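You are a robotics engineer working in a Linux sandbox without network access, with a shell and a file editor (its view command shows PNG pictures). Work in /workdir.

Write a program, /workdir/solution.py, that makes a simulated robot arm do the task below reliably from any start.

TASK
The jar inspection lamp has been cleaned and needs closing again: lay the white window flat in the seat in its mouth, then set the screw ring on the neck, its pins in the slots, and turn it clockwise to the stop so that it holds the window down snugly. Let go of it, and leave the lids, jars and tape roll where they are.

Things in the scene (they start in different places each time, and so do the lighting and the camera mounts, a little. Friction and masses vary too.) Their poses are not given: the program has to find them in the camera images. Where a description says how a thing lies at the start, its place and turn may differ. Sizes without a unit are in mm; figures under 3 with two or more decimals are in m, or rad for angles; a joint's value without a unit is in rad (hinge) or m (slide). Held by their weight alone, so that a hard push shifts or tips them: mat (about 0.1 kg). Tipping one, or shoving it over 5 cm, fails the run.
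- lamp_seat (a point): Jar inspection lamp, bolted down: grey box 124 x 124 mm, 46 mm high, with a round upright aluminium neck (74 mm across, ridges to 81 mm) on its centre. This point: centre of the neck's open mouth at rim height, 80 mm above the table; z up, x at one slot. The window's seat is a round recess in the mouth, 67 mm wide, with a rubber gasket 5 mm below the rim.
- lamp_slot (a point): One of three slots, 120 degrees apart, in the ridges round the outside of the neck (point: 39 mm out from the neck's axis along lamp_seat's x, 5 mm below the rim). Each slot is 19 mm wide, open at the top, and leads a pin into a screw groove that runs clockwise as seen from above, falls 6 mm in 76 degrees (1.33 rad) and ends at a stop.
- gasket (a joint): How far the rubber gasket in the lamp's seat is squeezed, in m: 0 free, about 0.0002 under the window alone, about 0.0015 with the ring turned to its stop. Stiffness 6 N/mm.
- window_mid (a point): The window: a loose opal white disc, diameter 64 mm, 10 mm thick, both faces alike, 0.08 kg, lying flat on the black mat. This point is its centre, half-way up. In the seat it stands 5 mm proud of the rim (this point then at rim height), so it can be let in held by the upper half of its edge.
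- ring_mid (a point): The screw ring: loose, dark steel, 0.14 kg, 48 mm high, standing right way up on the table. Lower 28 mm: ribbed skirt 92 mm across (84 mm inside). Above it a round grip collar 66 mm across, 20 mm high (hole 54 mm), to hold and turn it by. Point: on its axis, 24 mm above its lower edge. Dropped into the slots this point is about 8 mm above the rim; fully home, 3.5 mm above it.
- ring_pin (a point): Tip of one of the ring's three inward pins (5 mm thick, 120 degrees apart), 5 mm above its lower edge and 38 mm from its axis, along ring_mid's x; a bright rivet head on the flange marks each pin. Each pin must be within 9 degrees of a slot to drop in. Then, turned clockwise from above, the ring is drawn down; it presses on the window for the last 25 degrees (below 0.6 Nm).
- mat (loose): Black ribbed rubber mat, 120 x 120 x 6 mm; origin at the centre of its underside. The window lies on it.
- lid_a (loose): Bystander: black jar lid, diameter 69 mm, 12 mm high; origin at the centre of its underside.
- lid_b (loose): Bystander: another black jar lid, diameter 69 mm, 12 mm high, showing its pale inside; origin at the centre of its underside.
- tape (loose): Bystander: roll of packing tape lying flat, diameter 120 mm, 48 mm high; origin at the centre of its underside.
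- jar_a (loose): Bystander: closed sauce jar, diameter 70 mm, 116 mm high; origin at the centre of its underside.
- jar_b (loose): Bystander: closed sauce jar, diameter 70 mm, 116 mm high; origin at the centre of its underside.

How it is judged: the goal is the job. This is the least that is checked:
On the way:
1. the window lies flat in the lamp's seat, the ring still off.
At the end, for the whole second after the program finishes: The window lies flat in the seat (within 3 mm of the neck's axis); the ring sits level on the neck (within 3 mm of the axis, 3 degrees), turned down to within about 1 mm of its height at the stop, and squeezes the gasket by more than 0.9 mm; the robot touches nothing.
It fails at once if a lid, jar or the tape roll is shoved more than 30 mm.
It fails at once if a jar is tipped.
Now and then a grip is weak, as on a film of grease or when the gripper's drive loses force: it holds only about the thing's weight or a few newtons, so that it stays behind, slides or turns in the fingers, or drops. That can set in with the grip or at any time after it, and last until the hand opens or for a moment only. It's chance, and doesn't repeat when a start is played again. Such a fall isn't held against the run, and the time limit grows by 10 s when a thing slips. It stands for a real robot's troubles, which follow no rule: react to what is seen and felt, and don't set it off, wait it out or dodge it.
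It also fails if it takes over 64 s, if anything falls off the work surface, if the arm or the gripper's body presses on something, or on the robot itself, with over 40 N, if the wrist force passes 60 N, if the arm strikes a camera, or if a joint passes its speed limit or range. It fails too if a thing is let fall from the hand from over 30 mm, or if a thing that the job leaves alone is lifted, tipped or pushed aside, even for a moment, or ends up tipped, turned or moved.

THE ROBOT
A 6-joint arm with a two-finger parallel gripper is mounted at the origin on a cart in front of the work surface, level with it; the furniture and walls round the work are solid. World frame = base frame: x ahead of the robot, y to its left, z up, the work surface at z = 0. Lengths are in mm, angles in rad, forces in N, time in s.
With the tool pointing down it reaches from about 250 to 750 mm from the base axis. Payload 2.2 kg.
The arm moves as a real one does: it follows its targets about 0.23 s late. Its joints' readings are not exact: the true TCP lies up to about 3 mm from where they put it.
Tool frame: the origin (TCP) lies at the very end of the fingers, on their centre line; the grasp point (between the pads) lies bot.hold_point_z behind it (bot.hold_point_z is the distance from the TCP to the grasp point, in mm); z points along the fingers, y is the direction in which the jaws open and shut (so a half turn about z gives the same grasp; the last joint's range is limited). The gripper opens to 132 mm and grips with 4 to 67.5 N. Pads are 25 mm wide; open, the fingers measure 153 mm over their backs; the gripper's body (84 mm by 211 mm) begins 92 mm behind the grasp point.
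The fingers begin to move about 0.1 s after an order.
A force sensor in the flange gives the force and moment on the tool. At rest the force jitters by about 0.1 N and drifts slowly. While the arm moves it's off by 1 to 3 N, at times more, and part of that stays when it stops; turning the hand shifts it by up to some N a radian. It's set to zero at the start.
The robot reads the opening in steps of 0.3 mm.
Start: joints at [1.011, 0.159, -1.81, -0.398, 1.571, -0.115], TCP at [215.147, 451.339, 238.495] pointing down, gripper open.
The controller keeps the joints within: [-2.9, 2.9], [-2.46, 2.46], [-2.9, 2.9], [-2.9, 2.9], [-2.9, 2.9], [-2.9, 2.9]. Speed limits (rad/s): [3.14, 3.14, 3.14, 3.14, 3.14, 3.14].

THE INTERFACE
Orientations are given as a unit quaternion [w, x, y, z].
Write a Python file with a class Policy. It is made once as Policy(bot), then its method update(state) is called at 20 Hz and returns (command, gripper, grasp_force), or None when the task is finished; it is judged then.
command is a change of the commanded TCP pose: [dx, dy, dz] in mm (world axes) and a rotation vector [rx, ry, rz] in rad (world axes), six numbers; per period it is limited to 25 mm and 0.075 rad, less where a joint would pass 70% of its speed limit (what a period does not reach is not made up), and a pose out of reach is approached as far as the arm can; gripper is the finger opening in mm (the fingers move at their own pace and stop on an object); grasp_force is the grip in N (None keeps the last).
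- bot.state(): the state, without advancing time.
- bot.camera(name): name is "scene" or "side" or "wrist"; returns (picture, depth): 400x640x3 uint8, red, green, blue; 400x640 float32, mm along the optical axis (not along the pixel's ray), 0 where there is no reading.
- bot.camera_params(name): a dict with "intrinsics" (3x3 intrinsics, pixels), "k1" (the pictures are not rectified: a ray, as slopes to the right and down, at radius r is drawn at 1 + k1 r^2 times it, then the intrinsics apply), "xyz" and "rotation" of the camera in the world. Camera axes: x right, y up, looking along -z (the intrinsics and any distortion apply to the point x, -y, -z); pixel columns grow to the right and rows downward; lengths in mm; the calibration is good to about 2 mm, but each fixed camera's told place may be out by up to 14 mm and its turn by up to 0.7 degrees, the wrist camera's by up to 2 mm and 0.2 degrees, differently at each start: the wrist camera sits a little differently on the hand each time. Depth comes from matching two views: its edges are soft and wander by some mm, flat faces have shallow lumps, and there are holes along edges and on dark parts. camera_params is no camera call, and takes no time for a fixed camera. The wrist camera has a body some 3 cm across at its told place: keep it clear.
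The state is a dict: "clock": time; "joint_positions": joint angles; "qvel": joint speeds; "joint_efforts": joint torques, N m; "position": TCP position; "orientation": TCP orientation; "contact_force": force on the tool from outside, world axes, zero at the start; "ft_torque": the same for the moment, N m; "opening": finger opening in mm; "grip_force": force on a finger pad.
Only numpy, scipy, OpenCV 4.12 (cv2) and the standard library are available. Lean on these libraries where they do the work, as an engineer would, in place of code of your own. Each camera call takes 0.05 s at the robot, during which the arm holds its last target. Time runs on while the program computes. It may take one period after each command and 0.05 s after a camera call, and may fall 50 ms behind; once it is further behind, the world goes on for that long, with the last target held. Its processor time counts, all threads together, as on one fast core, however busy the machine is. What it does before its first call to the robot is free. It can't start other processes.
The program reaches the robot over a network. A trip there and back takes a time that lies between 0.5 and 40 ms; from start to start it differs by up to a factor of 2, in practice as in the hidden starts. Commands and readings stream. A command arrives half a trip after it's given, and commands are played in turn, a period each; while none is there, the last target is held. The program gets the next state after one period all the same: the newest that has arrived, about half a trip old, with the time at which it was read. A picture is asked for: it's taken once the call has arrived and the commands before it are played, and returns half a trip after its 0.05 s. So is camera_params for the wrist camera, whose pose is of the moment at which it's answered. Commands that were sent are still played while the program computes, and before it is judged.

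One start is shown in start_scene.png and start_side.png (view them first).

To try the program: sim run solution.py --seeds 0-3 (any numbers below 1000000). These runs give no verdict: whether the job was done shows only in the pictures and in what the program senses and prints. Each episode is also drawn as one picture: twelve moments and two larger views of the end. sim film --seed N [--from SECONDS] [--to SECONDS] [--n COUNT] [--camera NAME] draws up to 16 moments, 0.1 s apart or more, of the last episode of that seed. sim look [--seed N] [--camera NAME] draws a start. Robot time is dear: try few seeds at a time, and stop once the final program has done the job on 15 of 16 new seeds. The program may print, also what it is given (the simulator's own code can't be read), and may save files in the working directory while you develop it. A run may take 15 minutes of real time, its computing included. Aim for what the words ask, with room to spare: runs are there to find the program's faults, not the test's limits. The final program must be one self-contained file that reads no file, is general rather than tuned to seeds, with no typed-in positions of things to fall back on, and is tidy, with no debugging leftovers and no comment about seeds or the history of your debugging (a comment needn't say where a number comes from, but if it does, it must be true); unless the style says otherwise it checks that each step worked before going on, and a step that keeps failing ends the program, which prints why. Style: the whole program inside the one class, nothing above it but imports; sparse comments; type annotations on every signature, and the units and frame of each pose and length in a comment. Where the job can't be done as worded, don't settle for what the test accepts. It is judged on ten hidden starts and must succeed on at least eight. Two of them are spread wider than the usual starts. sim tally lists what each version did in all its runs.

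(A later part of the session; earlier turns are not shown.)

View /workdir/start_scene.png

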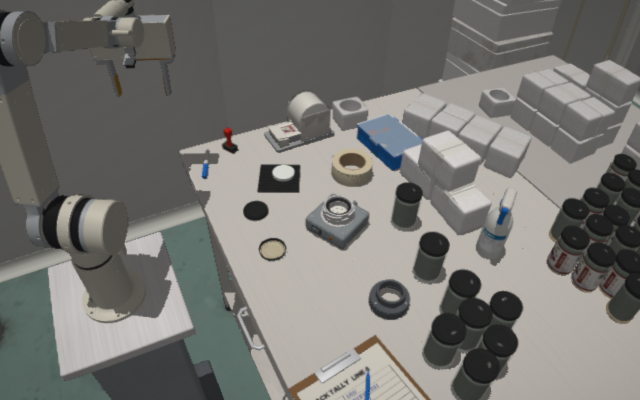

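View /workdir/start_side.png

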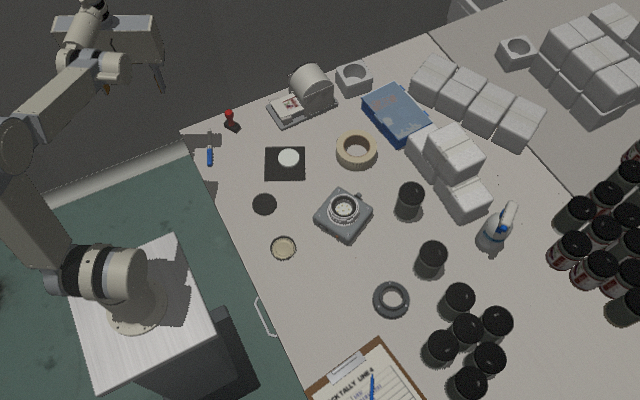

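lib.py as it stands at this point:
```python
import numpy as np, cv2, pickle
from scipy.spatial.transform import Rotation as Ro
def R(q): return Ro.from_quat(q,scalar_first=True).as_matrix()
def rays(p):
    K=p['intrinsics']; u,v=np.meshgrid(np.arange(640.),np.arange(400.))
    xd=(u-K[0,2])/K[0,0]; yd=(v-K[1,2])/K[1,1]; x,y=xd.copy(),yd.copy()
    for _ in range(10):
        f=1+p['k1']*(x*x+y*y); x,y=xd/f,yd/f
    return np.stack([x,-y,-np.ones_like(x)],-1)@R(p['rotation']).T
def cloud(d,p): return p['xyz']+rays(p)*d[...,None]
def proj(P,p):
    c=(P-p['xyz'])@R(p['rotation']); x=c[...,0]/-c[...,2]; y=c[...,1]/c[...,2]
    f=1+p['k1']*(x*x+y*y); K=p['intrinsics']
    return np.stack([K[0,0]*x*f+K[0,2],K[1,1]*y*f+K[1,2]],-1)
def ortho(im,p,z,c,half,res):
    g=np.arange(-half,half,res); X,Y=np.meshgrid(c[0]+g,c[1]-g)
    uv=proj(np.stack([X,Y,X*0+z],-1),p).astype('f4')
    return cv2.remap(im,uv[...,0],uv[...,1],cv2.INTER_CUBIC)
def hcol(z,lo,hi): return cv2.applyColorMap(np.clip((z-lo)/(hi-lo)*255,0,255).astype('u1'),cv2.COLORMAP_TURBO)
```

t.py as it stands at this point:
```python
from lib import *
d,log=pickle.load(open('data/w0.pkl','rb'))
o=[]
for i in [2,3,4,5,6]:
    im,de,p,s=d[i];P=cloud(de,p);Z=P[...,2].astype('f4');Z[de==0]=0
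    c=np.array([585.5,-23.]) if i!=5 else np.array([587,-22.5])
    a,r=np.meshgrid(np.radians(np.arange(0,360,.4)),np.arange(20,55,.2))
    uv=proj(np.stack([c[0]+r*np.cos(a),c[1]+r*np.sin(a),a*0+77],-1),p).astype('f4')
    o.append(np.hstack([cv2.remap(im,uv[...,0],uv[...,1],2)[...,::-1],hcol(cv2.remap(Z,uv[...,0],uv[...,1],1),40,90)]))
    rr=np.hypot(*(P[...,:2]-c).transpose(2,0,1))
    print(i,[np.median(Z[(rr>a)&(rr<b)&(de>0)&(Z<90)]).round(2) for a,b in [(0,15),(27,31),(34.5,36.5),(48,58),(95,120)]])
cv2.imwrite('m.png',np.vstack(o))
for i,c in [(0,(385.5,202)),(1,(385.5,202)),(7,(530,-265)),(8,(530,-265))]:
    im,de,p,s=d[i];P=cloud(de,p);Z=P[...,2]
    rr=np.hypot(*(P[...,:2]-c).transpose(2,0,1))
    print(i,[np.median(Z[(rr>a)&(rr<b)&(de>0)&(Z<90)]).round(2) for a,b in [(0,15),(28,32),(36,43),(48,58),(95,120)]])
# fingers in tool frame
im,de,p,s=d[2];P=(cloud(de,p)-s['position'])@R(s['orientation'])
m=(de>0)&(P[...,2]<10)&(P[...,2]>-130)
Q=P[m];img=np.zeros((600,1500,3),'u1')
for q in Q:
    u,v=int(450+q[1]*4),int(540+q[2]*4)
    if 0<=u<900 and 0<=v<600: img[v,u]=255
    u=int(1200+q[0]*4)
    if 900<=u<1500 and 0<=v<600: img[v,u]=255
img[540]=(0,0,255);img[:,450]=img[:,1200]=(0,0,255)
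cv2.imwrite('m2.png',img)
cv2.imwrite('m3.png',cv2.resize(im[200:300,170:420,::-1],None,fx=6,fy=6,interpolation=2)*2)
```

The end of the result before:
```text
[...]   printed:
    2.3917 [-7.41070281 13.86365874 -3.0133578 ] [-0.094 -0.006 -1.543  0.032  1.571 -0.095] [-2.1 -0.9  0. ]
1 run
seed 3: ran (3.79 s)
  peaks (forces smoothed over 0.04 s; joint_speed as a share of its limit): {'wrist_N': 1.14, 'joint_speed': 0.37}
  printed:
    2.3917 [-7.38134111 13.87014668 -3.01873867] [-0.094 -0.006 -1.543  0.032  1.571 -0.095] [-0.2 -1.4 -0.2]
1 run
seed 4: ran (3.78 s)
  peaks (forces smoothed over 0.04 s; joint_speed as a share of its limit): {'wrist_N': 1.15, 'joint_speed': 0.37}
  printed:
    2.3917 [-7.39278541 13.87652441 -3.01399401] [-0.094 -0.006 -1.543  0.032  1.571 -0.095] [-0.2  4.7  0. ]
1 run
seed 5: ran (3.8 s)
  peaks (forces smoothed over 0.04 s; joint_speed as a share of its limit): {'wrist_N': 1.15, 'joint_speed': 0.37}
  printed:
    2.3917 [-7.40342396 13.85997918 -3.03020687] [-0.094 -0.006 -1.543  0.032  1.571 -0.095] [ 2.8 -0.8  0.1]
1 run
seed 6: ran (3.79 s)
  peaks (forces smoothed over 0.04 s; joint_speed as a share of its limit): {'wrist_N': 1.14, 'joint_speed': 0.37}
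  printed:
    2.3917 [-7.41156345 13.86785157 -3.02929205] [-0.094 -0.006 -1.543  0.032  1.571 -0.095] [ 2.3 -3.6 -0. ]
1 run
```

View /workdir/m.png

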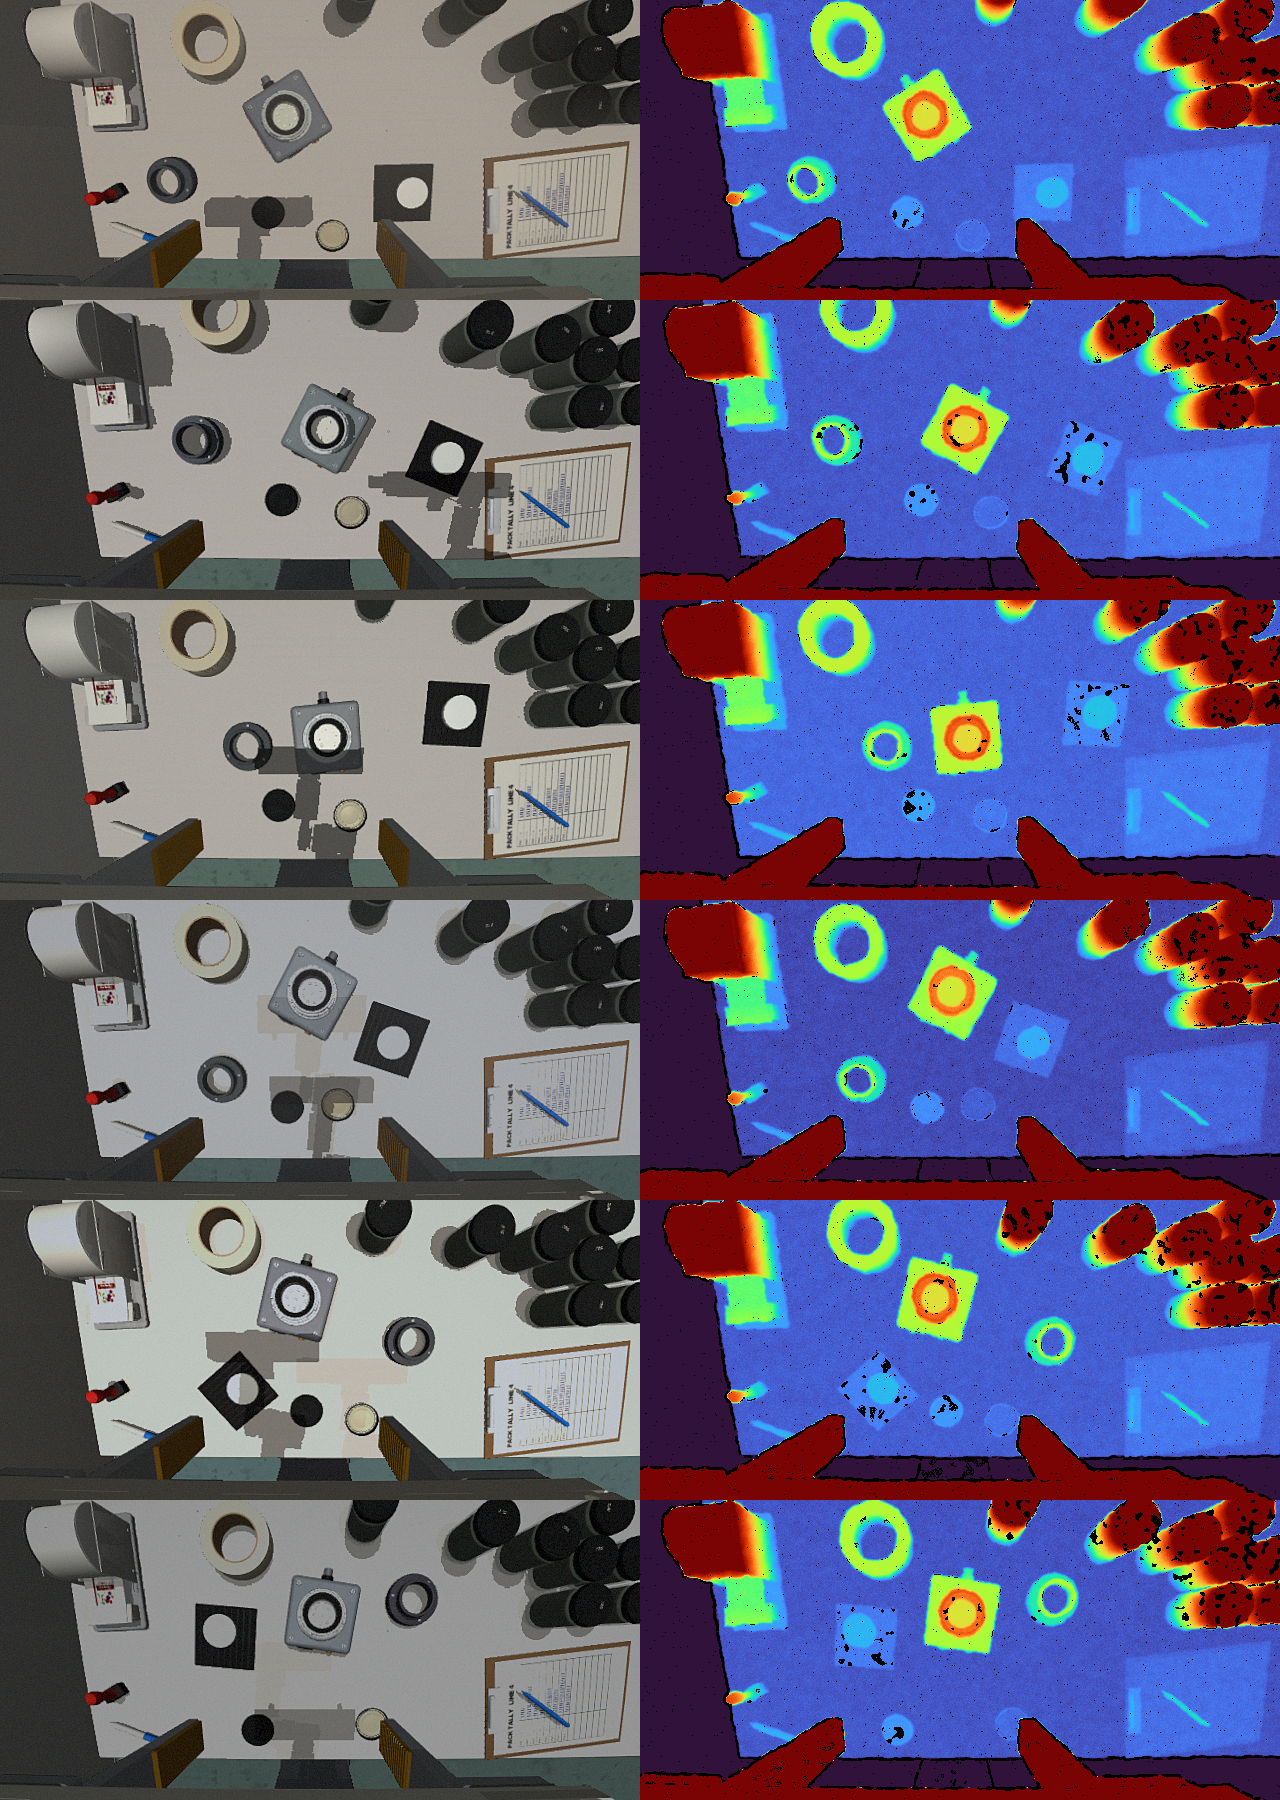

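```bash
cd /workdir; cat > t.py <<'E'
from lib import *
from scipy.optimize import least_squares
from scipy import ndimage as ni
d,log=pickle.load(open('data/w0.pkl','rb'))
def fit(ch,p,c,rad,sign,far=0):
    c=np.array(c,float)
    for it in range(3):
        a=np.radians(np.arange(0,360,3.));r=rad+np.arange(-5,5.01,.25);u=np.stack([np.cos(a),np.sin(a),0*a],-1)
        uv=proj(c+u[:,None]*r[:,None],p).astype('f4')
        g=ni.gaussian_filter1d(cv2.remap(ch,uv[...,0],uv[...,1],1),2.5,axis=1,order=1)*sign
        ok=np.isfinite(g).all(1);g=np.nan_to_num(g)
        if far: ok&=far*(u@(p['xyz']-c)-rad)<0
        e=r[g.argmax(1)][ok]-rad
        A=np.c_[u[ok,:2],np.ones(ok.sum())]
        s=least_squares(lambda x:A@x-e,np.zeros(3),loss='cauchy',f_scale=.4)
        c[:2]+=s.x[:2]
    return np.r_[c[:2],rad+s.x[2],np.median(abs(s.fun)),ok.sum()].round(2)
for i in range(9):
    im,de,p,s=d[i];Z=cloud(de,p)[...,2].astype('f4');Z[de==0]=np.nan
    L=np.log(im.mean(2,dtype='f4')+15)
    print(i,(p['xyz']).round())
    if i<2:
        print(' col',fit(L,p,(385,202,30),46,1,1),'dep',fit(Z,p,(385,202,30),46,-1,1),'collar',fit(Z,p,(385,202,50),33,-1,1),'hole',fit(Z,p,(385,202,50),27,1,-1))
    elif i<7:
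        print(' col out',fit(L,p,(585,-23,77),32,1),'in',fit(L,p,(585,-23,77),25,-1),'dep in',fit(Z,p,(585,-23,77),25,1,-1))
    else: print(' col',fit(L,p,(530,-265,18.2),32,-1,1),'dep',fit(Z,p,(530,-265,18.2),32,-1,1))
def fing(im,de,p,s):
    P=((cloud(de,p)-s['position'])@R(s['orientation']))[de>0]; x,y,z=P.T; o=s['opening']/2; ay=abs(y)-o
    m=(z>-95)&(z<-20)&(ay>3.5)&(ay<8)&(x>6)&(x<18)
    fx=np.median(x[m])
    m2=(z>-55)&(z<-15)&(abs(ay)<4)&(x>fx-18)&(x<fx-4)
    yl,yr=np.median(y[m2&(y<0)]),np.median(y[m2&(y>0)]); ym=(yl+yr)/2; ay=abs(y-ym)-(yr-yl)/2
    m3=(abs(z+62)<6)&(ay>.9)&(ay<1.9)&(x>fx-18)&(x<fx-4)
    return np.round([fx,m.sum(),ym,yr-yl-2*o,np.median(z[m3]),m3.sum(),np.median(x[m&(y<0)]),np.median(x[m&(y>0)])],2)
np.set_printoptions(suppress=True,linewidth=200)
for x in d: print(fing(*x))
for i in range(6):
    x=pickle.load(open(f'data/s{i}.pkl','rb'))[0][0];P=cloud(x[1],x[2]);z=P[...,2];m=(x[1]>0)&(abs(z)<6)
    print(fing(*x),np.linalg.lstsq(np.c_[P[m][:,:2]-[500,0],np.ones(m.sum())],z[m])[0].round(4),np.median(z[m]))
    q=pickle.load(open(f'data/p{i+1}.pkl','rb'));print(fing(*q['wrist'],q['state']))
E
python3 t.py
```

```text
0 [461. 207. 330.]
 col [387.99 207.9   45.81   2.12  85.  ] dep [376.64 198.07  45.27   1.93  64.  ] collar [399.01 201.64  35.97   0.49  38.  ] hole [385.63 204.74  23.65   1.85  41.  ]
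1 [461. 207. 270.]
 col [380.68 199.51  46.18   2.    84.  ] dep [384.34 201.72  47.17   2.46  62.  ] collar [379.36 204.24  32.25   1.72  60.  ] hole [373.63 198.65  33.02   1.51  33.  ]
2 [643. -39. 360.]
 col out [ 5.8435e+02 -2.2410e+01  3.2220e+01  2.2000e-01  1.2000e+02] in [ 5.8423e+02 -2.2510e+01  2.4460e+01  1.3000e-01  1.2000e+02] dep in [ 5.8373e+02 -2.2160e+01  2.4890e+01  9.0000e-02  2.0000e+01]
3 [643. -39. 300.]
 col out [ 5.8451e+02 -2.2550e+01  3.2240e+01  1.0000e-02  1.2000e+02] in [ 5.8456e+02 -2.2620e+01  2.4280e+01  4.0000e-02  1.2000e+02] dep in [ 5.8441e+02 -2.2170e+01  2.4460e+01  1.5000e-01  1.7000e+01]
4 [603. -39. 300.]
 col out [ 5.8426e+02 -2.2680e+01  3.2320e+01  2.1000e-01  1.2000e+02] in [ 5.8407e+02 -2.2700e+01  2.4170e+01  1.5000e-01  1.2000e+02] dep in [585. -23.  25.  nan   0.]
5 [604.  44. 300.]
 col out [ 5.864e+02 -2.343e+01  3.225e+01  2.500e-01  1.200e+02] in [ 5.8646e+02 -2.3280e+01  2.4190e+01  1.8000e-01  1.2000e+02] dep in [ 5.8617e+02 -2.3750e+01  2.4790e+01  1.6000e-01  2.4000e+01]
6 [643. -39. 329.]
 col out [ 5.8443e+02 -2.2490e+01  3.2240e+01  2.3000e-01  1.2000e+02] in [ 5.8435e+02 -2.2560e+01  2.4380e+01  1.3000e-01  1.2000e+02] dep in [ 5.8547e+02 -2.1930e+01  2.3750e+01  2.8000e-01  1.6000e+01]
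7 [ 585. -309.  320.]
 col [ 533.05 -266.52   32.27    2.56   79.  ] dep [ 5.3940e+02 -2.6449e+02  3.1410e+01  3.2000e-01  5.1000e+01]
8 [ 585. -309.  240.]
 col [ 5.3874e+02 -2.6534e+02  3.1580e+01  3.3000e-01  7.9000e+01] dep [ 527.5  -263.06   32.03    2.78   25.  ]
[  10.43 1090.      0.82   -0.59  -61.92  114.     10.36   10.51]
[  10.53 1095.      0.71   -0.66  -61.88  100.     10.48   10.62]
[  10.59 1051.      0.81   -0.64  -61.99  110.     10.54   10.64]
[  10.51 1081.      0.78   -0.74  -61.86  109.     10.42   10.64]
[  10.53 1066.      0.69   -0.64  -62.06  107.     10.47   10.57]
[  10.61 1081.      0.76   -0.97  -61.56  118.     10.53   10.75]
[  10.54 1075.      0.79   -0.71  -62.22  103.     10.51   10.59]
[  10.56 1079.      0.92   -0.6   -62.02  102.     10.53   10.61]
[  10.49 1078.      0.85   -0.4   -61.99   96.     10.49   10.51]
[  10.71 1268.     -1.01   -0.5   -61.54  100.     10.38   11.  ] [-0.0036 -0.0013  1.4201] 1.1503055048773945
[ 10.27 956.     0.63  -0.74 -61.26 103.    10.47  10.13]
[ 10.28 976.     0.7   -0.64 -61.3  101.    10.47  10.13] [-0.0014 -0.0027  1.5148] 1.4197316643816862
[  10.56 1271.     -1.08   -0.61  -61.78   94.     10.19   10.84]
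[ 11.9  914.     0.38  -0.94 -62.53 102.    11.97  11.82] [-0.0022  0.0004  3.1948] 3.0607976279081868
[ 11.8  902.     0.37  -0.84 -62.68 112.    11.81  11.79]
[ 12.06 964.     0.37  -0.24 -59.84  95.    11.92  12.19] [-0.0035 -0.0018 -0.5313] -0.8883633444281713
[ 12.08 972.     0.31  -0.14 -59.86  88.    11.92  12.21]
[  13.19 1042.      0.92   -0.78  -61.12  105.     13.42   12.99] [-0.0019 -0.0015  1.9461] 1.8211892832991907
[  13.13 1018.      0.61   -0.84  -60.87   98.     13.36   12.95]
[  11.27 1186.      0.87   -0.09  -62.37   97.     11.45   11.09] [-0.0034 -0.0011  0.9876] 0.7200175974872423
[  11.22 1170.      0.7    -0.12  -62.42  101.     11.29   11.12]
numpy/_core/fromnumeric.py:3860: RuntimeWarning: Mean of empty slice.
  return _methods._mean(a, axis=axis, dtype=dtype,
numpy/_core/_methods.py:144: RuntimeWarning: invalid value encountered in scalar divide
  ret = ret.dtype.type(ret / rcount)
```

```bash
cd /workdir; python3 - <<'E'
s=open('t.py').read()
s=s[:s.index('def fing')]
s=s.replace("Z=cloud(de,p)[...,2].astype('f4');Z[de==0]=np.nan","de=de[tuple(ni.distance_transform_edt(de==0,return_distances=False,return_indices=True))];P=cloud(de,p);Z=P[...,2].astype('f4')")
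s=s.replace("(385,202,","(*cr,").replace("(530,-265,","(*cw,")
s=s.replace("for i in range(9)","np.set_printoptions(suppress=True,linewidth=200);cr=(399,204);cw=(539,-265)\nfor i in range(9)")
open('t.py','w').write(s)
E
python3 t.py
```

```text
0 [461. 207. 330.]
 col [400.14 205.11  45.34   0.16  93.  ] dep [400.56 205.55  45.44   0.44  94.  ] collar [400.29 205.45  32.47   0.29  82.  ] hole [401.34 205.09  25.38   0.19  42.  ]
1 [461. 207. 270.]
 col [400.32 205.09  45.34   0.15  94.  ] dep [400.28 205.47  45.57   0.21  93.  ] collar [396.49 204.82  33.41   1.05  80.  ] hole [399.83 205.31  27.09   0.16  42.  ]
2 [643. -39. 360.]
 col out [584.35 -22.41  32.22   0.22 120.  ] in [584.23 -22.51  24.46   0.13 120.  ] dep in [583.21 -21.69  25.29   0.19  44.  ]
3 [643. -39. 300.]
 col out [584.51 -22.55  32.24   0.01 120.  ] in [584.56 -22.62  24.28   0.04 120.  ] dep in [584.18 -22.01  24.61   0.21  44.  ]
4 [603. -39. 300.]
 col out [584.26 -22.68  32.32   0.21 120.  ] in [584.07 -22.7   24.17   0.15 120.  ] dep in [585. -23.  25.  nan   0.]
5 [604.  44. 300.]
 col out [586.4  -23.43  32.25   0.25 120.  ] in [586.46 -23.28  24.19   0.18 120.  ] dep in [586.15 -23.71  24.66   0.19  47.  ]
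6 [643. -39. 329.]
 col out [584.43 -22.49  32.24   0.23 120.  ] in [584.35 -22.56  24.38   0.13 120.  ] dep in [584.82 -22.07  24.07   0.25  44.  ]
7 [ 585. -309.  320.]
 col [ 538.93 -264.84   31.98    0.21   80.  ] dep [ 539.58 -264.64   31.51    0.27   80.  ]
8 [ 585. -309.  240.]
 col [ 539.2  -265.16   31.86    0.13   80.  ] dep [ 539.7  -265.2    31.47    0.24   80.  ]
numpy/_core/fromnumeric.py:3860: RuntimeWarning: Mean of empty slice.
  return _methods._mean(a, axis=axis, dtype=dtype,
numpy/_core/_methods.py:144: RuntimeWarning: invalid value encountered in scalar divide
  ret = ret.dtype.type(ret / rcount)
```

```bash
cd /workdir; cat > solution.py <<'E'
from types import SimpleNamespace
from typing import Any, Callable, Generator

import cv2
import numpy as np
from scipy import ndimage
from scipy.optimize import least_squares
from scipy.spatial.transform import Rotation


class Policy:
    """Seats the lamp's window, then screws the ring down on it, guided by the wrist camera and force.

    Lengths are in mm, angles in rad, forces in N, moments in N m. A pose is a 4x4 matrix, in the
    world frame unless noted. Hand frame: the tool frame turned half round x, so that z points up
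    from the TCP. Part frame: z up from the centre of the part's face (the window's top, the ring's
    flange with x at a pin). Lamp frame: z up from the centre of the mouth, x at a slot.
    """

    PERIOD = 0.05  # s
    TRIES = 5
    THIRD = 2 * np.pi / 3
    SCREW_TURN = 1.33  # rad, slot to stop
    STOP_MOMENT = 1.0  # N m
    SURVEYS = ((505, 0, 370), (470, -170, 370), (470, 170, 370))  # TCP, mm, world
    LOOK_Z = 130.0  # TCP height that clears the jars, mm, world
    RIM_OVER_BOX = 34.0  # mm
    RING_DROPPED, RING_HOME = 12.0, 7.5  # flange height, mm, lamp frame

    # All in mm, part frame. bands: (radius, lowest, highest) of the height on circles round the
    # axis, from the plane through the first circle, which lies band_z over the face. face: radii of
    # the flat face; height: face over underside; width: where gripped; grip_z: TCP when gripping.
    WINDOW = SimpleNamespace(
        name="window", bands=((24, -2.5, 2.5), (11, -2.5, 2.5), (39, -999, -3.5)), band_z=0.0,
        face=(0, 27), radius=31.9, height=10.0, width=64.0, grip_z=-4.4, force=30.0, bright=True)
    RING = SimpleNamespace(
        name="ring", bands=((30, -5, 5), (17, -999, -12), (40, -26, -12), (53, -999, -30)), band_z=19.0,
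        face=(37, 43), radius=45.4, height=28.0, width=66.0, grip_z=4.0, force=60.0, bright=False)
    LAMP = SimpleNamespace(
        name="lamp", bands=((53, -3, 3), (33, 22, 40), (14, 2, 16), (96, -999, -25)), band_z=0.0,
        face=(48, 58), bright=False)

    def __init__(self, bot: Any) -> None:
        cv2.setNumThreads(1)
        self.bot = bot
        params = bot.camera_params("wrist")
        self.state = bot.state()
        self.target = self.hand()  # commanded hand pose
        self.jaw, self.force = 132.0, 20.0  # commanded opening, mm, and grip, N
        self.intrinsics = params["intrinsics"]
        self.distortion = np.array([params["k1"], 0, 0, 0])
        # Camera pose in the hand frame, with OpenCV's camera axes.
        self.mount = np.linalg.inv(self.target) @ self.flipped_pose(params["xyz"], params["rotation"])
        pixels = np.mgrid[:300, :640][::-1].reshape(2, -1).T.astype(np.float32)
        slopes = cv2.undistortPoints(pixels[:, None], self.intrinsics, self.distortion).reshape(300, 640, 2)
        self.rays = np.dstack([slopes, np.ones((300, 640))]).astype(np.float32)
        self.obstacles = np.empty((0, 3))  # points, mm, world
        self.lamp = np.eye(4)
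        self.plan = self.job()

    def update(self, state: dict) -> tuple[np.ndarray, float, float] | None:
        self.state = state
        try:
            return next(self.plan, None)
        except RuntimeError as error:
            print(f"Giving up: {error}")
            return None

    # ---- The job ----

    def job(self) -> Generator:
        yield from self.find_lamp()
        yield from self.fit(self.WINDOW, self.seat_window, self.window_seated)
        yield from self.fit(self.RING, self.screw_ring, self.ring_home)
        print("The lamp is closed.")

    def find_lamp(self) -> Generator:
        for index in range(len(self.SURVEYS)):
            self.overview = yield from self.survey(index)
            if index == 0:
                self.calibrate(self.overview)
            rough = self.search(self.overview, self.LAMP, None)
            if rough is None:
                continue
            over = self.level_pose([*rough[:2, 3], self.LOOK_Z], np.arctan2(rough[1, 3], rough[0, 3]))
            over[:2, 3] -= (over[:3, :3] @ self.mount[:3, 3])[:2]  # the camera on the neck's axis
            self.jaw = 100.0
            yield from self.move(over)
            for _ in range(2):
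                yield from self.settle()
                lamp = self.measure_lamp(self.look(), rough)
                if lamp is not None:
                    self.lamp = lamp
                    return
        raise RuntimeError("the lamp's mouth and slots were not found")

    def fit(self, part: SimpleNamespace, install: Callable, done: Callable) -> Generator:
        """Picks the part up from wherever it lies and installs it, until it is seen to be in place."""
        pose = yield from self.find(part, self.search(self.overview, part, None))
        for _ in range(self.TRIES):
            try:
                yield from self.grasp(part, pose)
                yield from install(pose)
            except UserWarning as trouble:
                print(f"{part.name}: {trouble}")
                yield from self.recover(part, pose)
            yield from self.release(part)
            pose = yield from self.find(part, self.hand() @ self.level_pose([0, 0, -part.grip_z]))
            if done(pose):
                return
            print(f"{part.name}: not in place yet")
        raise RuntimeError(f"the {part.name} is not in place after {self.TRIES} tries")

    def find(self, part: SimpleNamespace, guess: np.ndarray | None) -> Generator:
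        """Returns the part's pose from close by, trying the guessed pose first, then surveys."""
        for index in range(len(self.SURVEYS) + 1):
            if index:
                self.overview = yield from self.survey(index - 1)
                guess = self.search(self.overview, part, None)
            if guess is None:
                continue
            self.jaw = part.width + 22
            for _ in range(2):
                over = self.level_pose([*guess[:2, 3], self.LOOK_Z], self.grasp_yaw(part, guess))
                if self.offset_from_lamp(guess)[0] < 15:
                    over = self.level_pose([*guess[:2, 3], self.LOOK_Z + 15], self.yaw(self.target))
                yield from self.travel(over, 0.0)
                yield from self.settle()
                view = self.look()
                pose = self.measure(view, part, guess)
                if pose is not None:
                    return pose
                guess = self.search(view, part, None)
                if guess is None:
                    break
        raise RuntimeError(f"the {part.name} was not found lying right way up within reach")

    def survey(self, index: int) -> Generator:
        self.jaw = 132.0
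        yield from self.rise(self.LOOK_Z)
        yield from self.move(self.level_pose(self.SURVEYS[index]))
        yield from self.settle()
        self.obstacles = np.empty((0, 3))
        return self.look()

    def grasp(self, part: SimpleNamespace, pose: np.ndarray) -> Generator:
        grip = self.grasp_pose(part, pose, self.grasp_yaw(part, pose))
        above = grip @ self.level_pose([0, 0, 30])
        self.jaw = part.width + 16
        yield from self.move(self.shifted(above, max(0.0, self.target[2, 3] - 25 - above[2, 3])))
        yield from self.move(grip @ self.level_pose([0, 0, 1]), speed=250)
        yield from self.settle()
        yield from self.move(grip)
        self.jaw, self.force = part.width - 12, part.force
        yield from self.wait(0.55)
        if abs(self.state["opening"] - part.width) > 3:
            raise UserWarning(f"gripped {self.state['opening']:.0f} mm")

    def bring_to_lamp(self, part: SimpleNamespace, pose: np.ndarray, hover: float) -> Generator:
        """Holds the part's face `hover` mm over the rim; returns the part's pose in the hand frame."""
        held = np.linalg.inv(self.hand()) @ pose
        held[1, 3] = 0.0
        yield from self.travel(self.hand_at_lamp(part, held, hover), part.height + part.grip_z, part)
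        for _ in range(2):
            yield from self.settle()
            self.check_held(part)
            view = self.look()
            seen = self.measure(view, part, view.hand @ held)
            if seen is not None:
                return np.linalg.inv(view.hand) @ seen
        raise UserWarning("cannot see how it lies in the hand")

    def hand_at_lamp(self, part: SimpleNamespace, held: np.ndarray, height: float) -> np.ndarray:
        """Hand pose that puts the face of a part, held at `held` (hand frame), `height` mm over the rim."""
        bearing = np.arctan2(self.lamp[1, 3], self.lamp[0, 3])
        twist = bearing - self.yaw(self.lamp) + self.yaw(held)
        if part is self.RING:
            twist = self.THIRD * np.round((twist + self.SCREW_TURN / 2) / self.THIRD)
        return self.lamp @ self.level_pose([0, 0, height], twist) @ np.linalg.inv(held)

    def insert(self, part: SimpleNamespace, pose: np.ndarray, hover: float, entry: float, seated: float) -> Generator:
        """Lowers the part into place by touch. Heights are of its face, mm, lamp frame."""
        for _ in range(3):
            held = yield from self.bring_to_lamp(part, pose, hover)
            goal = self.hand_at_lamp(part, held, seated)
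            if abs(self.wrap(self.yaw(goal) - self.yaw(self.target), 2 * np.pi)) > 0.15:
                yield from self.move(self.shifted(goal, hover - seated), part=part)
            yield from self.move(self.shifted(goal, entry - seated), part=part)
            yield from self.settle()
            yield from self.lower(self.shifted(goal, -1.5), part)
            short = self.hand()[2, 3] - goal[2, 3]
            if short < 2.5:
                return held
            print(f"{part.name}: caught {short:.1f} mm too high")
            pose = self.hand() @ held
        raise UserWarning("it does not go in")

    def seat_window(self, pose: np.ndarray) -> Generator:
        yield from self.insert(self.WINDOW, pose, hover=22.0, entry=12.0, seated=5.0)

    def screw_ring(self, pose: np.ndarray) -> Generator:
        off_axis, height, tilt = self.offset_from_lamp(pose)
        if off_axis < 3 and height < self.RING_DROPPED + 2.5 and tilt < 0.06:
            held = np.linalg.inv(self.hand()) @ pose
        else:
            held = yield from self.insert(self.RING, pose, hover=43.0, entry=30.0, seated=self.RING_DROPPED)
        yield from self.turn(self.SCREW_TURN - self.ring_turn(self.hand() @ held))

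    def turn(self, expected: float) -> Generator:
        """Turns clockwise about the neck, giving way to forces, until the stop, `expected` rad on, is felt."""
        self.felt_stop = False
        start, turned = self.target.copy(), 0.0
        give = np.zeros(3)  # mm, world
        rest_moment = self.state["ft_torque"][2]
        while turned < expected + 0.3:
            self.check_held(self.RING)
            if self.state["ft_torque"][2] - rest_moment > self.STOP_MOMENT:
                self.felt_stop = True
                break
            rate = np.clip(min(0.2 + 4 * turned, 2.5 * (expected - 0.06 - turned)), 0.15, 0.8)
            turned += rate * self.PERIOD
            force = self.felt()
            give += np.clip(0.02 * (force - np.clip(force, [-7, -7, -3], [7, 7, 4])), -0.3, 0.3)
            screw = self.level_pose([0, 0, -3.4 * min(turned, expected)], -turned)
            pose = self.lamp @ screw @ np.linalg.inv(self.lamp) @ start
            pose[:3, 3] += give
            yield self.command(pose)
        yield self.command(self.hand())
        yield from self.wait(0.2)

    def release(self, part: SimpleNamespace) -> Generator:
        self.jaw = part.width + 16
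        yield from self.wait(0.45)

    def recover(self, part: SimpleNamespace, origin: np.ndarray) -> Generator:
        """Stops, and puts a part that is still in the hand back at its `origin` pose."""
        yield self.command(self.hand())
        yield from self.settle()
        if self.state["opening"] < part.width - 10:
            return
        back = self.level_pose(origin[:3, 3] + [0, 0, part.grip_z], self.grasp_yaw(part, origin))
        try:
            if np.linalg.norm(back[:3, 3] - self.target[:3, 3]) > 5:
                yield from self.travel(self.shifted(back, 22), part.height + 25, part)
                yield from self.settle()
                yield from self.lower(self.shifted(back, -2), part)
        except UserWarning as trouble:
            if self.state["opening"] >= part.width - 10:
                raise RuntimeError(f"the {part.name} cannot be put down: {trouble}") from trouble

    # ---- Checks ----

    def offset_from_lamp(self, pose: np.ndarray) -> tuple[float, float, float]:
        """Distance from the neck's axis (mm), height over the rim (mm) and tilt (rad) of a pose."""
        x, y, z = pose[:3, 3] - self.lamp[:3, 3]
        return np.hypot(x, y), z, np.arccos(min(1.0, pose[2, 2]))

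    def ring_turn(self, pose: np.ndarray) -> float:
        """Clockwise turn of the pins from the slots."""
        return (self.yaw(self.lamp) - self.yaw(pose) + 0.35) % self.THIRD - 0.35

    def window_seated(self, pose: np.ndarray) -> bool:
        off_axis, height, tilt = self.offset_from_lamp(pose)
        return off_axis < 2.5 and abs(height - 4.8) < 1.5 and tilt < 0.035

    def ring_home(self, pose: np.ndarray) -> bool:
        off_axis, height, tilt = self.offset_from_lamp(pose)
        turned = self.ring_turn(pose) > self.SCREW_TURN - 0.1
        return self.felt_stop and turned and off_axis < 3 and abs(height - self.RING_HOME) < 1.5 and tilt < 0.05

    def check_held(self, part: SimpleNamespace) -> None:
        if self.state["opening"] < part.width - 10:
            raise UserWarning("slipped out of the hand")

    # ---- Planning ----

    def grasp_pose(self, part: SimpleNamespace, pose: np.ndarray, yaw: float) -> np.ndarray:
        return pose @ self.level_pose([0, 0, part.grip_z], yaw - self.yaw(pose))

    def grasp_yaw(self, part: SimpleNamespace, pose: np.ndarray) -> float:
        """The yaw, near the arm's bearing, that leaves the fingers and the gripper's body most room."""
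        local = self.transform(np.linalg.inv(self.grasp_pose(part, pose, 0.0)), self.obstacles)
        radius = np.hypot(local[:, 0], local[:, 1])
        by_fingers = local[(radius > part.radius + 5) & (radius < 80) & (local[:, 2] > -2)]
        by_body = local[(radius < 150) & (local[:, 2] > 90)]
        bearing = np.arctan2(pose[1, 3], pose[0, 3])
        yaws = bearing + np.linspace(-1.6, 1.6, 33)
        cost = np.abs(yaws - bearing)
        for points, half_size, wanted in ((by_fingers, (13, part.width / 2 + 19), 14), (by_body, (42, 106), 25)):
            if len(points) > 3:
                turned = (points[:, 0] + 1j * points[:, 1]) * np.exp(-1j * yaws)[:, None]
                gap = np.maximum(np.abs(turned.real) - half_size[0], np.abs(turned.imag) - half_size[1])
                cost += np.maximum(0, wanted - np.partition(gap, 3, axis=1)[:, 3])
        return yaws[np.argmin(cost)]

    def clear_height(self, goal: np.ndarray, part: SimpleNamespace | None) -> float:
        """Height (mm, world) of the tallest thing under the hand on the straight way to the goal pose."""
        if part is None:
            return self.LOOK_Z - 12
        start, way = self.target[:2, 3], goal[:2, 3] - self.target[:2, 3]
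        points = self.obstacles[:, :2] - start
        along = np.clip(points @ way / max(way @ way, 1.0), 0, 1)
        near = np.linalg.norm(points - along[:, None] * way, axis=1) < part.radius + 25
        return max(self.lamp[2, 3], np.sort(np.r_[np.zeros(5), self.obstacles[near, 2]])[-5])

    # ---- Motion ----

    def command(self, pose: np.ndarray) -> tuple[np.ndarray, float, float]:
        turn = Rotation.from_matrix(pose[:3, :3] @ self.target[:3, :3].T).as_rotvec()
        shift = pose[:3, 3] - self.target[:3, 3]
        self.target = pose.copy()
        return np.r_[shift, turn], self.jaw, self.force

    def wait(self, seconds: float) -> Generator:
        for _ in range(round(seconds / self.PERIOD)):
            yield self.command(self.target)

    def settle(self) -> Generator:
        """Waits for the free arm to come to rest, then zeroes the force and the tracking error."""
        yield from self.wait(0.3)
        for _ in range(16):
            before = self.hand()
            yield self.command(self.target)
            change = self.hand() - before
            if np.linalg.norm(change[:3, 3]) < 0.12 and np.abs(change[:3, :3]).max() < 0.002:
                break
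        self.target = self.hand()
        self.rest_force = self.state["contact_force"]

    def felt(self) -> np.ndarray:
        return self.state["contact_force"] - self.rest_force

    def move(self, goal: np.ndarray, speed: float = 420.0, part: SimpleNamespace | None = None) -> Generator:
        """Moves straight to the goal pose at up to `speed` mm/s, watching any part that is carried."""
        start = self.target.copy()
        shift = goal[:3, 3] - start[:3, 3]
        yaw = self.joint_yaw(goal) - self.joint_yaw(start)
        lean = Rotation.from_matrix(self.level_pose([0, 0, 0], -yaw)[:3, :3] @ goal[:3, :3] @ start[:3, :3].T)
        distance = np.linalg.norm(shift)
        angle = abs(yaw) + lean.magnitude()
        duration = max(np.pi / 2 * distance / speed, np.sqrt(distance / 300), np.pi / 2 * angle / 1.3, np.sqrt(angle / 2))
        steps = int(duration / self.PERIOD) + 1
        for share in (1 - np.cos(np.pi * np.arange(1, steps + 1) / steps)) / 2:
            if part is not None:
                self.check_held(part)
            pose = self.level_pose(start[:3, 3] + share * shift, share * yaw)
            pose[:3, :3] = pose[:3, :3] @ (lean ** share).as_matrix() @ start[:3, :3]
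            yield self.command(pose)

    def rise(self, height: float, part: SimpleNamespace | None = None) -> Generator:
        """Lifts the TCP to at least `height`, mm, world."""
        if height > self.target[2, 3] + 2:
            yield from self.move(self.shifted(self.target, height - self.target[2, 3]), part=part)

    def travel(self, goal: np.ndarray, hang: float, part: SimpleNamespace | None = None) -> Generator:
        """Goes up, across and down to the goal pose, with a load that hangs `hang` mm below the TCP."""
        height = max(self.clear_height(goal, part) + hang + 10, goal[2, 3])
        yield from self.rise(height, part)
        yield from self.move(self.shifted(goal, height - goal[2, 3]), part=part)
        if height > goal[2, 3]:
            yield from self.move(goal, part=part)

    def lower(self, goal: np.ndarray, part: SimpleNamespace) -> Generator:
        """Creeps straight down to the goal pose, stopping on contact."""
        pose = self.shifted(goal, self.target[2, 3] - goal[2, 3])
        for _ in range(120):
            self.check_held(part)
            if self.felt()[2] > 4 or self.hand()[2, 3] < goal[2, 3] + 0.4:
                break
            pose[2, 3] = max(goal[2, 3] - 0.5, pose[2, 3] - 9 * self.PERIOD)
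            yield self.command(pose)
        pose[2, 3] = self.hand()[2, 3]
        yield self.command(pose)
        yield from self.wait(0.2)

    # ---- Vision ----

    def look(self) -> SimpleNamespace:
        """Takes a wrist picture: log brightness, points (mm, world) and which of them are scenery."""
        picture, depth = self.bot.camera("wrist")
        self.state = self.bot.state()
        view = self.make_view(picture[:300], depth[:300], self.hand(), self.state["opening"])
        points = view.points[::2, ::2][view.solid[::2, ::2]]
        self.obstacles = np.vstack([self.obstacles[:30000], points[(points[:, 2] > 8) & (points[:, 2] < 200)]])
        return view

    def make_view(self, picture: np.ndarray, depth: np.ndarray, hand: np.ndarray, opening: float) -> SimpleNamespace:
        read = depth > 0
        nearest = ndimage.distance_transform_edt(~read, return_distances=False, return_indices=True)
        depth = depth[tuple(nearest)]
        in_hand = self.transform(self.mount, self.rays * depth[..., None])
        x, y, z = np.abs(in_hand[..., 0]), np.abs(in_hand[..., 1]) - opening / 2, in_hand[..., 2]
        robot = ((x < 16) & (y > -2) & (y < 14) & (z > 1)) | ((x < 60) & (y < 120) & (z > 50))
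        free = ~ndimage.binary_dilation(robot, iterations=3)
        smooth = cv2.morphologyEx(depth, cv2.MORPH_GRADIENT, np.ones((3, 3))) < 0.05 * depth
        return SimpleNamespace(
            light=np.log(picture.mean(axis=2, dtype=np.float32) + 15), points=self.transform(hand, in_hand),
            read=read, free=free, solid=free & smooth, hand=hand, camera=hand @ self.mount, opening=opening)

    def calibrate(self, view: SimpleNamespace) -> None:
        """Corrects the camera's place on the hand from where it sees the fingers."""
        front_x, pad_top_z = 12.0, 61.5  # mm, hand frame
        x, y, z = self.transform(np.linalg.inv(view.hand), view.points[view.read]).T
        outward = np.abs(y) - view.opening / 2
        front = (z > 20) & (z < 95) & (outward > 3.5) & (outward < 8) & (np.abs(x - front_x) < 6)
        pads = (np.abs(outward) < 5) & (x > -6) & (x < 7)
        faces = [pads & (z > 15) & (z < 55) & (side * y > 0) for side in (-1, 1)]
        if min(mask.sum() for mask in (front, *faces)) < 30:
            raise RuntimeError("the wrist camera does not see the fingers")
        right, left = (np.median(y[face]) for face in faces)
        ledge = pads & (np.abs(z - pad_top_z) < 6) & (np.abs(np.maximum(y - left, right - y) - 1.4) < 0.5)
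        self.mount[0, 3] -= np.median(x[front]) - front_x
        self.mount[1, 3] -= (left + right) / 2
        if ledge.sum() > 20:
            self.mount[2, 3] -= np.median(z[ledge]) - pad_top_z

    def sample(self, view: SimpleNamespace, image: np.ndarray, points: np.ndarray) -> np.ndarray:
        """Reads the image where a grid of points (mm, world) is seen; 0 outside the picture."""
        in_camera = self.transform(np.linalg.inv(view.camera), points)
        slopes = in_camera[..., :2] / in_camera[..., 2:]
        slopes *= 1 + self.distortion[0] * (slopes ** 2).sum(axis=-1, keepdims=True)
        pixels = slopes * np.diag(self.intrinsics)[:2] + self.intrinsics[:2, 2]
        return cv2.remap(image.astype(np.float32), pixels.astype(np.float32), None, cv2.INTER_LINEAR)

    def search(self, view: SimpleNamespace, part: SimpleNamespace, near: np.ndarray | None) -> np.ndarray | None:
        """Rough pose of the best match to the part's height bands, round the pose `near` or anywhere in reach."""
        cell, corner, shape = 2.0, np.array([100.0, -750.0]), (400, 750)  # height map: mm, mm in world, cells
        points = view.points[view.solid]
        index = np.round((points[:, :2] - corner) / cell).astype(int)
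        inside = ((index >= 0) & (index < shape)).all(axis=1) & (points[:, 2] > -15)
        heights = np.full(shape, -99, np.float32)
        np.maximum.at(heights, tuple(index[inside].T), points[inside, 2])
        heights = np.where(heights < -50, cv2.morphologyEx(heights, cv2.MORPH_CLOSE, np.ones((3, 3))), heights)
        if near is None:
            raised = cv2.dilate(heights, np.ones((35, 35))) > 8
            cells = 2 * np.argwhere(raised[::2, ::2])
        else:
            cells = np.round((near[:2, 3] - corner) / cell).astype(int) + np.argwhere(np.ones((21, 21))) - 10
        cells = cells[np.abs(np.linalg.norm(corner + cell * cells, axis=1) - 510) < 270]
        angles = np.linspace(0, 2 * np.pi, 24, endpoint=False)
        circle = np.c_[np.cos(angles), np.sin(angles)]
        score, planes = np.ones(len(cells)), None
        for radius, low, high in part.bands:
            index = cells[:, None] + np.round(circle * radius / cell).astype(int)
            z = heights.ravel().take(index[..., 0] * shape[1] + index[..., 1], mode="clip")
            seen = z > -50
            basis = np.c_[circle * radius, np.ones(len(circle))]
            if planes is None:
                normal_matrix = (seen @ np.einsum("ai,aj->aij", basis, basis).reshape(-1, 9)).reshape(-1, 3, 3)
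                planes = np.linalg.solve(normal_matrix + 1e-3 * np.eye(3), ((seen * z) @ basis)[..., None])[..., 0]
                score *= (np.hypot(planes[:, 0], planes[:, 1]) < 0.8) & (planes[:, 2] > 5)
            z = z - planes @ basis.T
            score *= (seen & (z > low) & (z < high)).sum(axis=1) / np.maximum(seen.sum(axis=1), 14)
            cells, planes, score = (values[score > 0.15] for values in (cells, planes, score))
        if not len(score):
            return None
        centres = np.c_[corner + cell * cells, planes[:, 2]]
        if part.bright:
            light = self.sample(view, view.light, centres[None])[0]
            score *= np.exp(2 * np.minimum(0, light - np.median(view.light[view.free])))
        best = np.argmax(score)
        if score[best] < 0.15:
            return None
        peak = (score > 0.85 * score[best]) & (np.linalg.norm(centres - centres[best], axis=1) < 10)
        pose = self.tilted_pose(centres[peak].mean(axis=0), np.r_[-planes[peak, :2].mean(axis=0), 1])
        return pose @ self.level_pose([0, 0, -part.band_z])

    def fit_face(self, view: SimpleNamespace, part: SimpleNamespace, pose: np.ndarray) -> np.ndarray | None:
        """Lays the pose's xy plane into the part's flat face."""
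        local = self.transform(np.linalg.inv(pose), view.points[view.read & view.solid])
        radius = np.hypot(local[:, 0], local[:, 1])
        local = local[(radius > part.face[0]) & (radius < part.face[1]) & (np.abs(local[:, 2]) < 6)]
        if len(local) < 80:
            return None
        slope_x, slope_y, height = self.robust_fit(np.c_[local[:, :2], np.ones(len(local))], local[:, 2], 0.4)[0]
        return self.tilted_pose(self.transform(pose, np.array([0, 0, height])), pose[:3, :3] @ [-slope_x, -slope_y, 1])

    def fit_edge(self, view: SimpleNamespace, pose: np.ndarray, radius: float, reach: float,
                 contrast: int) -> tuple[np.ndarray, float, float]:
        """Centres the pose on a round edge within `reach` mm of `radius` mm: a step down in depth (contrast 0),
        or to lighter (1) or darker (-1) outside. Returns the pose, the radius and the share that fits."""
        angles = np.linspace(0, 2 * np.pi, 120, endpoint=False)
        radii = radius + np.arange(-reach - 1, reach + 1.01, 0.125)
        camera = self.transform(np.linalg.inv(pose), view.camera[:3, 3])
        angles = angles[camera[0] * np.cos(angles) + camera[1] * np.sin(angles) < radius + 8]  # no wall in sight
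        grid = self.polar_grid(pose, angles, radii)
        if contrast:
            profile = contrast * self.sample(view, view.light, grid)
        else:
            drop = (pose[:3, 3] - self.sample(view, view.points, grid)) @ pose[:3, 2]
            first = radii[np.argmax(drop > 2.5, axis=1), None]
            profile = np.maximum.accumulate(np.where(radii < first + 2.5, np.maximum(drop, 0), 0), axis=1)
        slope = ndimage.gaussian_filter1d(profile, 4, axis=1, order=1, mode="nearest")[:, 8:-8]
        clear = self.sample(view, view.free, grid).min(axis=1) > 0.9
        if clear.sum() < 25:
            return pose, radius, 0.0
        edges = radii[8:-8][np.argmax(slope, axis=1)]
        basis = np.c_[np.cos(angles), np.sin(angles), np.ones(len(angles))]
        (x, y, grown), misses = self.robust_fit(basis[clear], edges[clear] - radius, 0.3)
        good = (np.abs(misses) < (0.6 if contrast else 1.2)) & (np.abs(edges[clear] - radius) < reach - 0.1)
        return pose @ self.level_pose([x, y, 0]), radius + grown, good.mean()

    def measure(self, view: SimpleNamespace, part: SimpleNamespace, guess: np.ndarray) -> np.ndarray | None:
        """Exact pose of the window or the ring, if it is seen near the guessed pose."""
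        pose = self.search(view, part, guess)
        for reach in (6.0, 3.5):
            if pose is None or (pose := self.fit_face(view, part, pose)) is None:
                return None
            pose, radius, share = self.fit_edge(view, pose, part.radius, reach, 0)
        if share < 0.5 or abs(radius - part.radius) > 1.5:
            return None
        sharp, radius, share = self.fit_edge(view, pose, part.radius, 1.8, -1 if part.bright else 1)
        if share > 0.6 and abs(radius - part.radius) < 0.6:
            pose = sharp
        if pose[2, 2] > np.cos(0.02):
            pose = self.level_pose(pose[:3, 3])
        return self.align_with_rivets(view, pose) if part is self.RING else pose

    def align_with_rivets(self, view: SimpleNamespace, pose: np.ndarray) -> np.ndarray | None:
        angles = np.radians(np.arange(360))
        grid = self.polar_grid(self.shifted(pose, 0.7), angles, np.arange(38.5, 41.6, 0.5))
        light = self.sample(view, view.light, grid).mean(axis=1)
        level = np.abs((self.sample(view, view.points, grid) - pose[:3, 3]) @ pose[:3, 2]).mean(axis=1) < 6
        clear = ndimage.minimum_filter1d(level & (self.sample(view, view.free, grid).min(axis=1) > 0.9), 9, mode="wrap")
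        light = ndimage.uniform_filter1d(light, 3, mode="wrap")
        spots = np.maximum(0, light - np.maximum(np.roll(light, 6), np.roll(light, -6))) * clear
        votes = ndimage.gaussian_filter1d(spots.reshape(3, 120).sum(axis=0), 1.5, mode="wrap")
        if votes.max() < 0.12:
            return None
        return pose @ self.level_pose([0, 0, 0], angles[np.argmax(votes)])

    def measure_lamp(self, view: SimpleNamespace, guess: np.ndarray) -> np.ndarray | None:
        """Lamp pose: height from the box's top, axis from the black gasket, turn from the slots."""
        box = self.search(view, self.LAMP, guess)
        if box is None or (box := self.fit_face(view, self.LAMP, box)) is None:
            return None
        gasket = self.level_pose(box[:3, 3] + [0, 0, self.RIM_OVER_BOX - 5])
        gasket = self.fit_edge(view, gasket, 32.3, 4.0, 1)[0]
        gasket, radius, share = self.fit_edge(view, gasket, 32.3, 2.0, 1)
        if share < 0.6 or abs(radius - 32.3) > 1.2:
            return None
        angles = np.radians(np.arange(360))
        grid = self.polar_grid(gasket, angles, np.arange(38, 40.6, 0.5))
        ridge = np.clip(self.sample(view, view.points[..., 2], grid) - gasket[2, 3], -15, 5).mean(axis=1)
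        ridge = ridge.reshape(3, 120).mean(axis=0)
        notch = np.r_[np.ones(10), -np.ones(28) * 20 / 28, np.ones(10)] / 20
        depth = ndimage.gaussian_filter1d(ndimage.correlate1d(ridge, notch, mode="wrap"), 1.5, mode="wrap")
        if depth.max() < 2:
            return None
        return gasket @ self.level_pose([0, 0, 5], angles[np.argmax(depth)] - np.radians(0.5))

    # ---- Geometry ----

    def hand(self) -> np.ndarray:
        return self.flipped_pose(self.state["position"], self.state["orientation"])

    def joint_yaw(self, pose: np.ndarray) -> float:
        """The hand's yaw, unwrapped round the arm's bearing as the last joint's range needs."""
        bearing = np.arctan2(pose[1, 3], pose[0, 3])
        return bearing + self.wrap(self.yaw(pose) - bearing, 2 * np.pi)

    def polar_grid(self, pose: np.ndarray, angles: np.ndarray, radii: np.ndarray) -> np.ndarray:
        """Points (mm, world) in the pose's xy plane, a row for each angle."""
        spokes = np.c_[np.cos(angles), np.sin(angles), np.zeros(len(angles))]
        return self.transform(pose, spokes[:, None] * radii[:, None])

    def shifted(self, pose: np.ndarray, up: float) -> np.ndarray:
        return self.level_pose([0, 0, up]) @ pose

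    @staticmethod
    def level_pose(position: Any, yaw: float = 0.0) -> np.ndarray:
        pose = np.eye(4)
        pose[:2, :2] = [[np.cos(yaw), -np.sin(yaw)], [np.sin(yaw), np.cos(yaw)]]
        pose[:3, 3] = position
        return pose

    @classmethod
    def tilted_pose(cls, position: np.ndarray, normal: np.ndarray) -> np.ndarray:
        pose = cls.level_pose(position)
        pose[:3, :3] = Rotation.align_vectors([normal], [[0, 0, 1]])[0].as_matrix()
        return pose

    @classmethod
    def flipped_pose(cls, position: np.ndarray, quaternion: np.ndarray) -> np.ndarray:
        pose = cls.level_pose(position)
        pose[:3, :3] = Rotation.from_quat(quaternion, scalar_first=True).as_matrix() * [1, -1, -1]
        return pose

    @staticmethod
    def transform(pose: np.ndarray, points: np.ndarray) -> np.ndarray:
        pose = pose.astype(points.dtype if points.dtype == np.float32 else float)
        return (points.reshape(-1, 3) @ pose[:3, :3].T + pose[:3, 3]).reshape(points.shape)

    @staticmethod
    def yaw(pose: np.ndarray) -> float:
        return np.arctan2(pose[1, 0] - pose[0, 1], pose[0, 0] + pose[1, 1])

    @staticmethod
    def wrap(angle: float, period: float) -> float:
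        return (angle + period / 2) % period - period / 2

    @staticmethod
    def robust_fit(basis: np.ndarray, values: np.ndarray, scale: float) -> tuple[np.ndarray, np.ndarray]:
        result = least_squares(lambda x: basis @ x - values, np.zeros(basis.shape[1]), jac=lambda x: basis.copy(),
                               loss="soft_l1", f_scale=scale, x_scale="jac", ftol=1e-4)
        result = least_squares(lambda x: basis @ x - values, result.x, jac=lambda x: basis.copy(),
                               loss="cauchy", f_scale=scale, x_scale="jac", ftol=1e-4)
        return result.x, result.fun
E
cat > off.py <<'E'
from lib import *
import time,importlib,solution
np.set_printoptions(suppress=True,linewidth=200,precision=2)
class Bot:
    def __init__(s,x): s.x=x
    def camera_params(s,n): return s.x[2]
    def state(s): return s.x[3]
    def camera(s,n): return s.x[0],s.x[1]
def ps(p): return None if p is None else (p[:3,3],round(float(np.degrees(solution.Policy.yaw(p))),1),round(float(np.degrees(np.arccos(min(1,p[2,2])))),1))
if __name__=='__main__':
  for i in range(6):
    x=pickle.load(open(f'data/s{i}.pkl','rb'))[0][0]
    P=solution.Policy(Bot(x));t=time.time();v=P.look();t1=time.time();m=P.mount[:3,3].copy();P.calibrate(v);print(P.mount[:3,3]-m,t1-t)
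    for part in (P.LAMP,P.WINDOW,P.RING):
        t=time.time();r=P.search(v,part,None);print(' ',part.name,ps(r),round(time.time()-t,3))
  d,log=pickle.load(open('data/w0.pkl','rb'))
  for i,x in enumerate(d):
    P=solution.Policy(Bot(x));P.calibrate(P.look());v=P.look();t=time.time()
    if i<2: r=P.measure(v,P.RING,P.level_pose([395,200,28]))
    elif i<7: r=P.measure_lamp(v,P.level_pose([580,-20,28]))
    else: r=P.measure(v,P.WINDOW,P.level_pose([535,-260,28]))
    print(i,ps(r),round(time.time()-t,3))
E
python3 off.py
```

```text
[ 1.29 -1.01  0.  ] 0.032582759857177734
  lamp (array([572.  ,  48.  ,  46.81]), 0.0, 0.1) 0.069
  window (array([ 426.  , -200.  ,   16.89]), 0.0, 0.5) 0.067
  ring (array([454.07, 281.68,  26.05]), 0.0, 1.0) 0.074
[1.72 0.73 0.2 ] 0.034913063049316406
  lamp (array([548.  , -22.  ,  47.15]), 0.0, 0.3) 0.083
  window (array([ 496.  , -266.  ,   18.02]), 0.0, 1.1) 0.074
  ring (array([531.34, 223.97,  25.95]), 0.0, 8.6) 0.058
[ 0.1   0.38 -1.04] 0.028212785720825195
  lamp (array([535.2 , -24.  ,  48.88]), 0.0, 0.1) 0.077
  window (array([ 584.92, -280.46,   18.56]), 0.0, 0.2) 0.088
  ring (array([520.68, 126.75,  27.1 ]), 0.0, 3.1) 0.071
[-0.06  0.38  1.64] 0.0313570499420166
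  lamp (array([612.  ,   2.  ,  44.73]), 0.0, 0.4) 0.044
  window (array([ 526.8 , -155.2 ,   14.86]), 0.0, 0.6) 0.045
  ring (array([455.81, 182.38,  23.1 ]), 0.0, 11.5) 0.048
[-1.19  0.92  0.38] 0.028639554977416992
  lamp (array([600.5 ,  30.5 ,  47.56]), 0.0, 0.2) 0.08
  window (array([436.  , 150.  ,  16.37]), 0.0, 4.1) 0.068
  ring (array([ 528.23, -185.6 ,   26.99]), 0.0, 13.4) 0.061
[ 0.73  0.87 -0.87] 0.029467105865478516
  lamp (array([575.56, -15.33,  46.47]), 0.0, 0.1) 0.054
  window (array([550.  , 182.  ,  16.72]), 0.0, 0.7) 0.055
  ring (array([ 606.11, -186.95,   24.75]), 0.0, 15.4) 0.057
0 (array([401.49, 206.32,  29.3 ]), 56.0, 0.0) 0.085
1 (array([401.74, 206.14,  29.53]), 57.0, 0.0) 0.077
2 (array([585.78, -21.63,  81.66]), 87.5, 0.0) 0.055
3 (array([586.05, -21.78,  81.75]), 87.5, 0.0) 0.059
4 (array([585.64, -22.02,  81.45]), 86.5, 0.0) 0.065
5 (array([585.9 , -21.7 ,  82.19]), 86.5, 0.0) 0.053
6 (array([586.03, -21.73,  81.57]), 87.5, 0.0) 0.051
7 (array([ 540.64, -264.61,   17.75]), 0.0, 0.0) 0.072
8 (array([ 540.94, -265.04,   17.79]), 0.0, 0.0) 0.081
```

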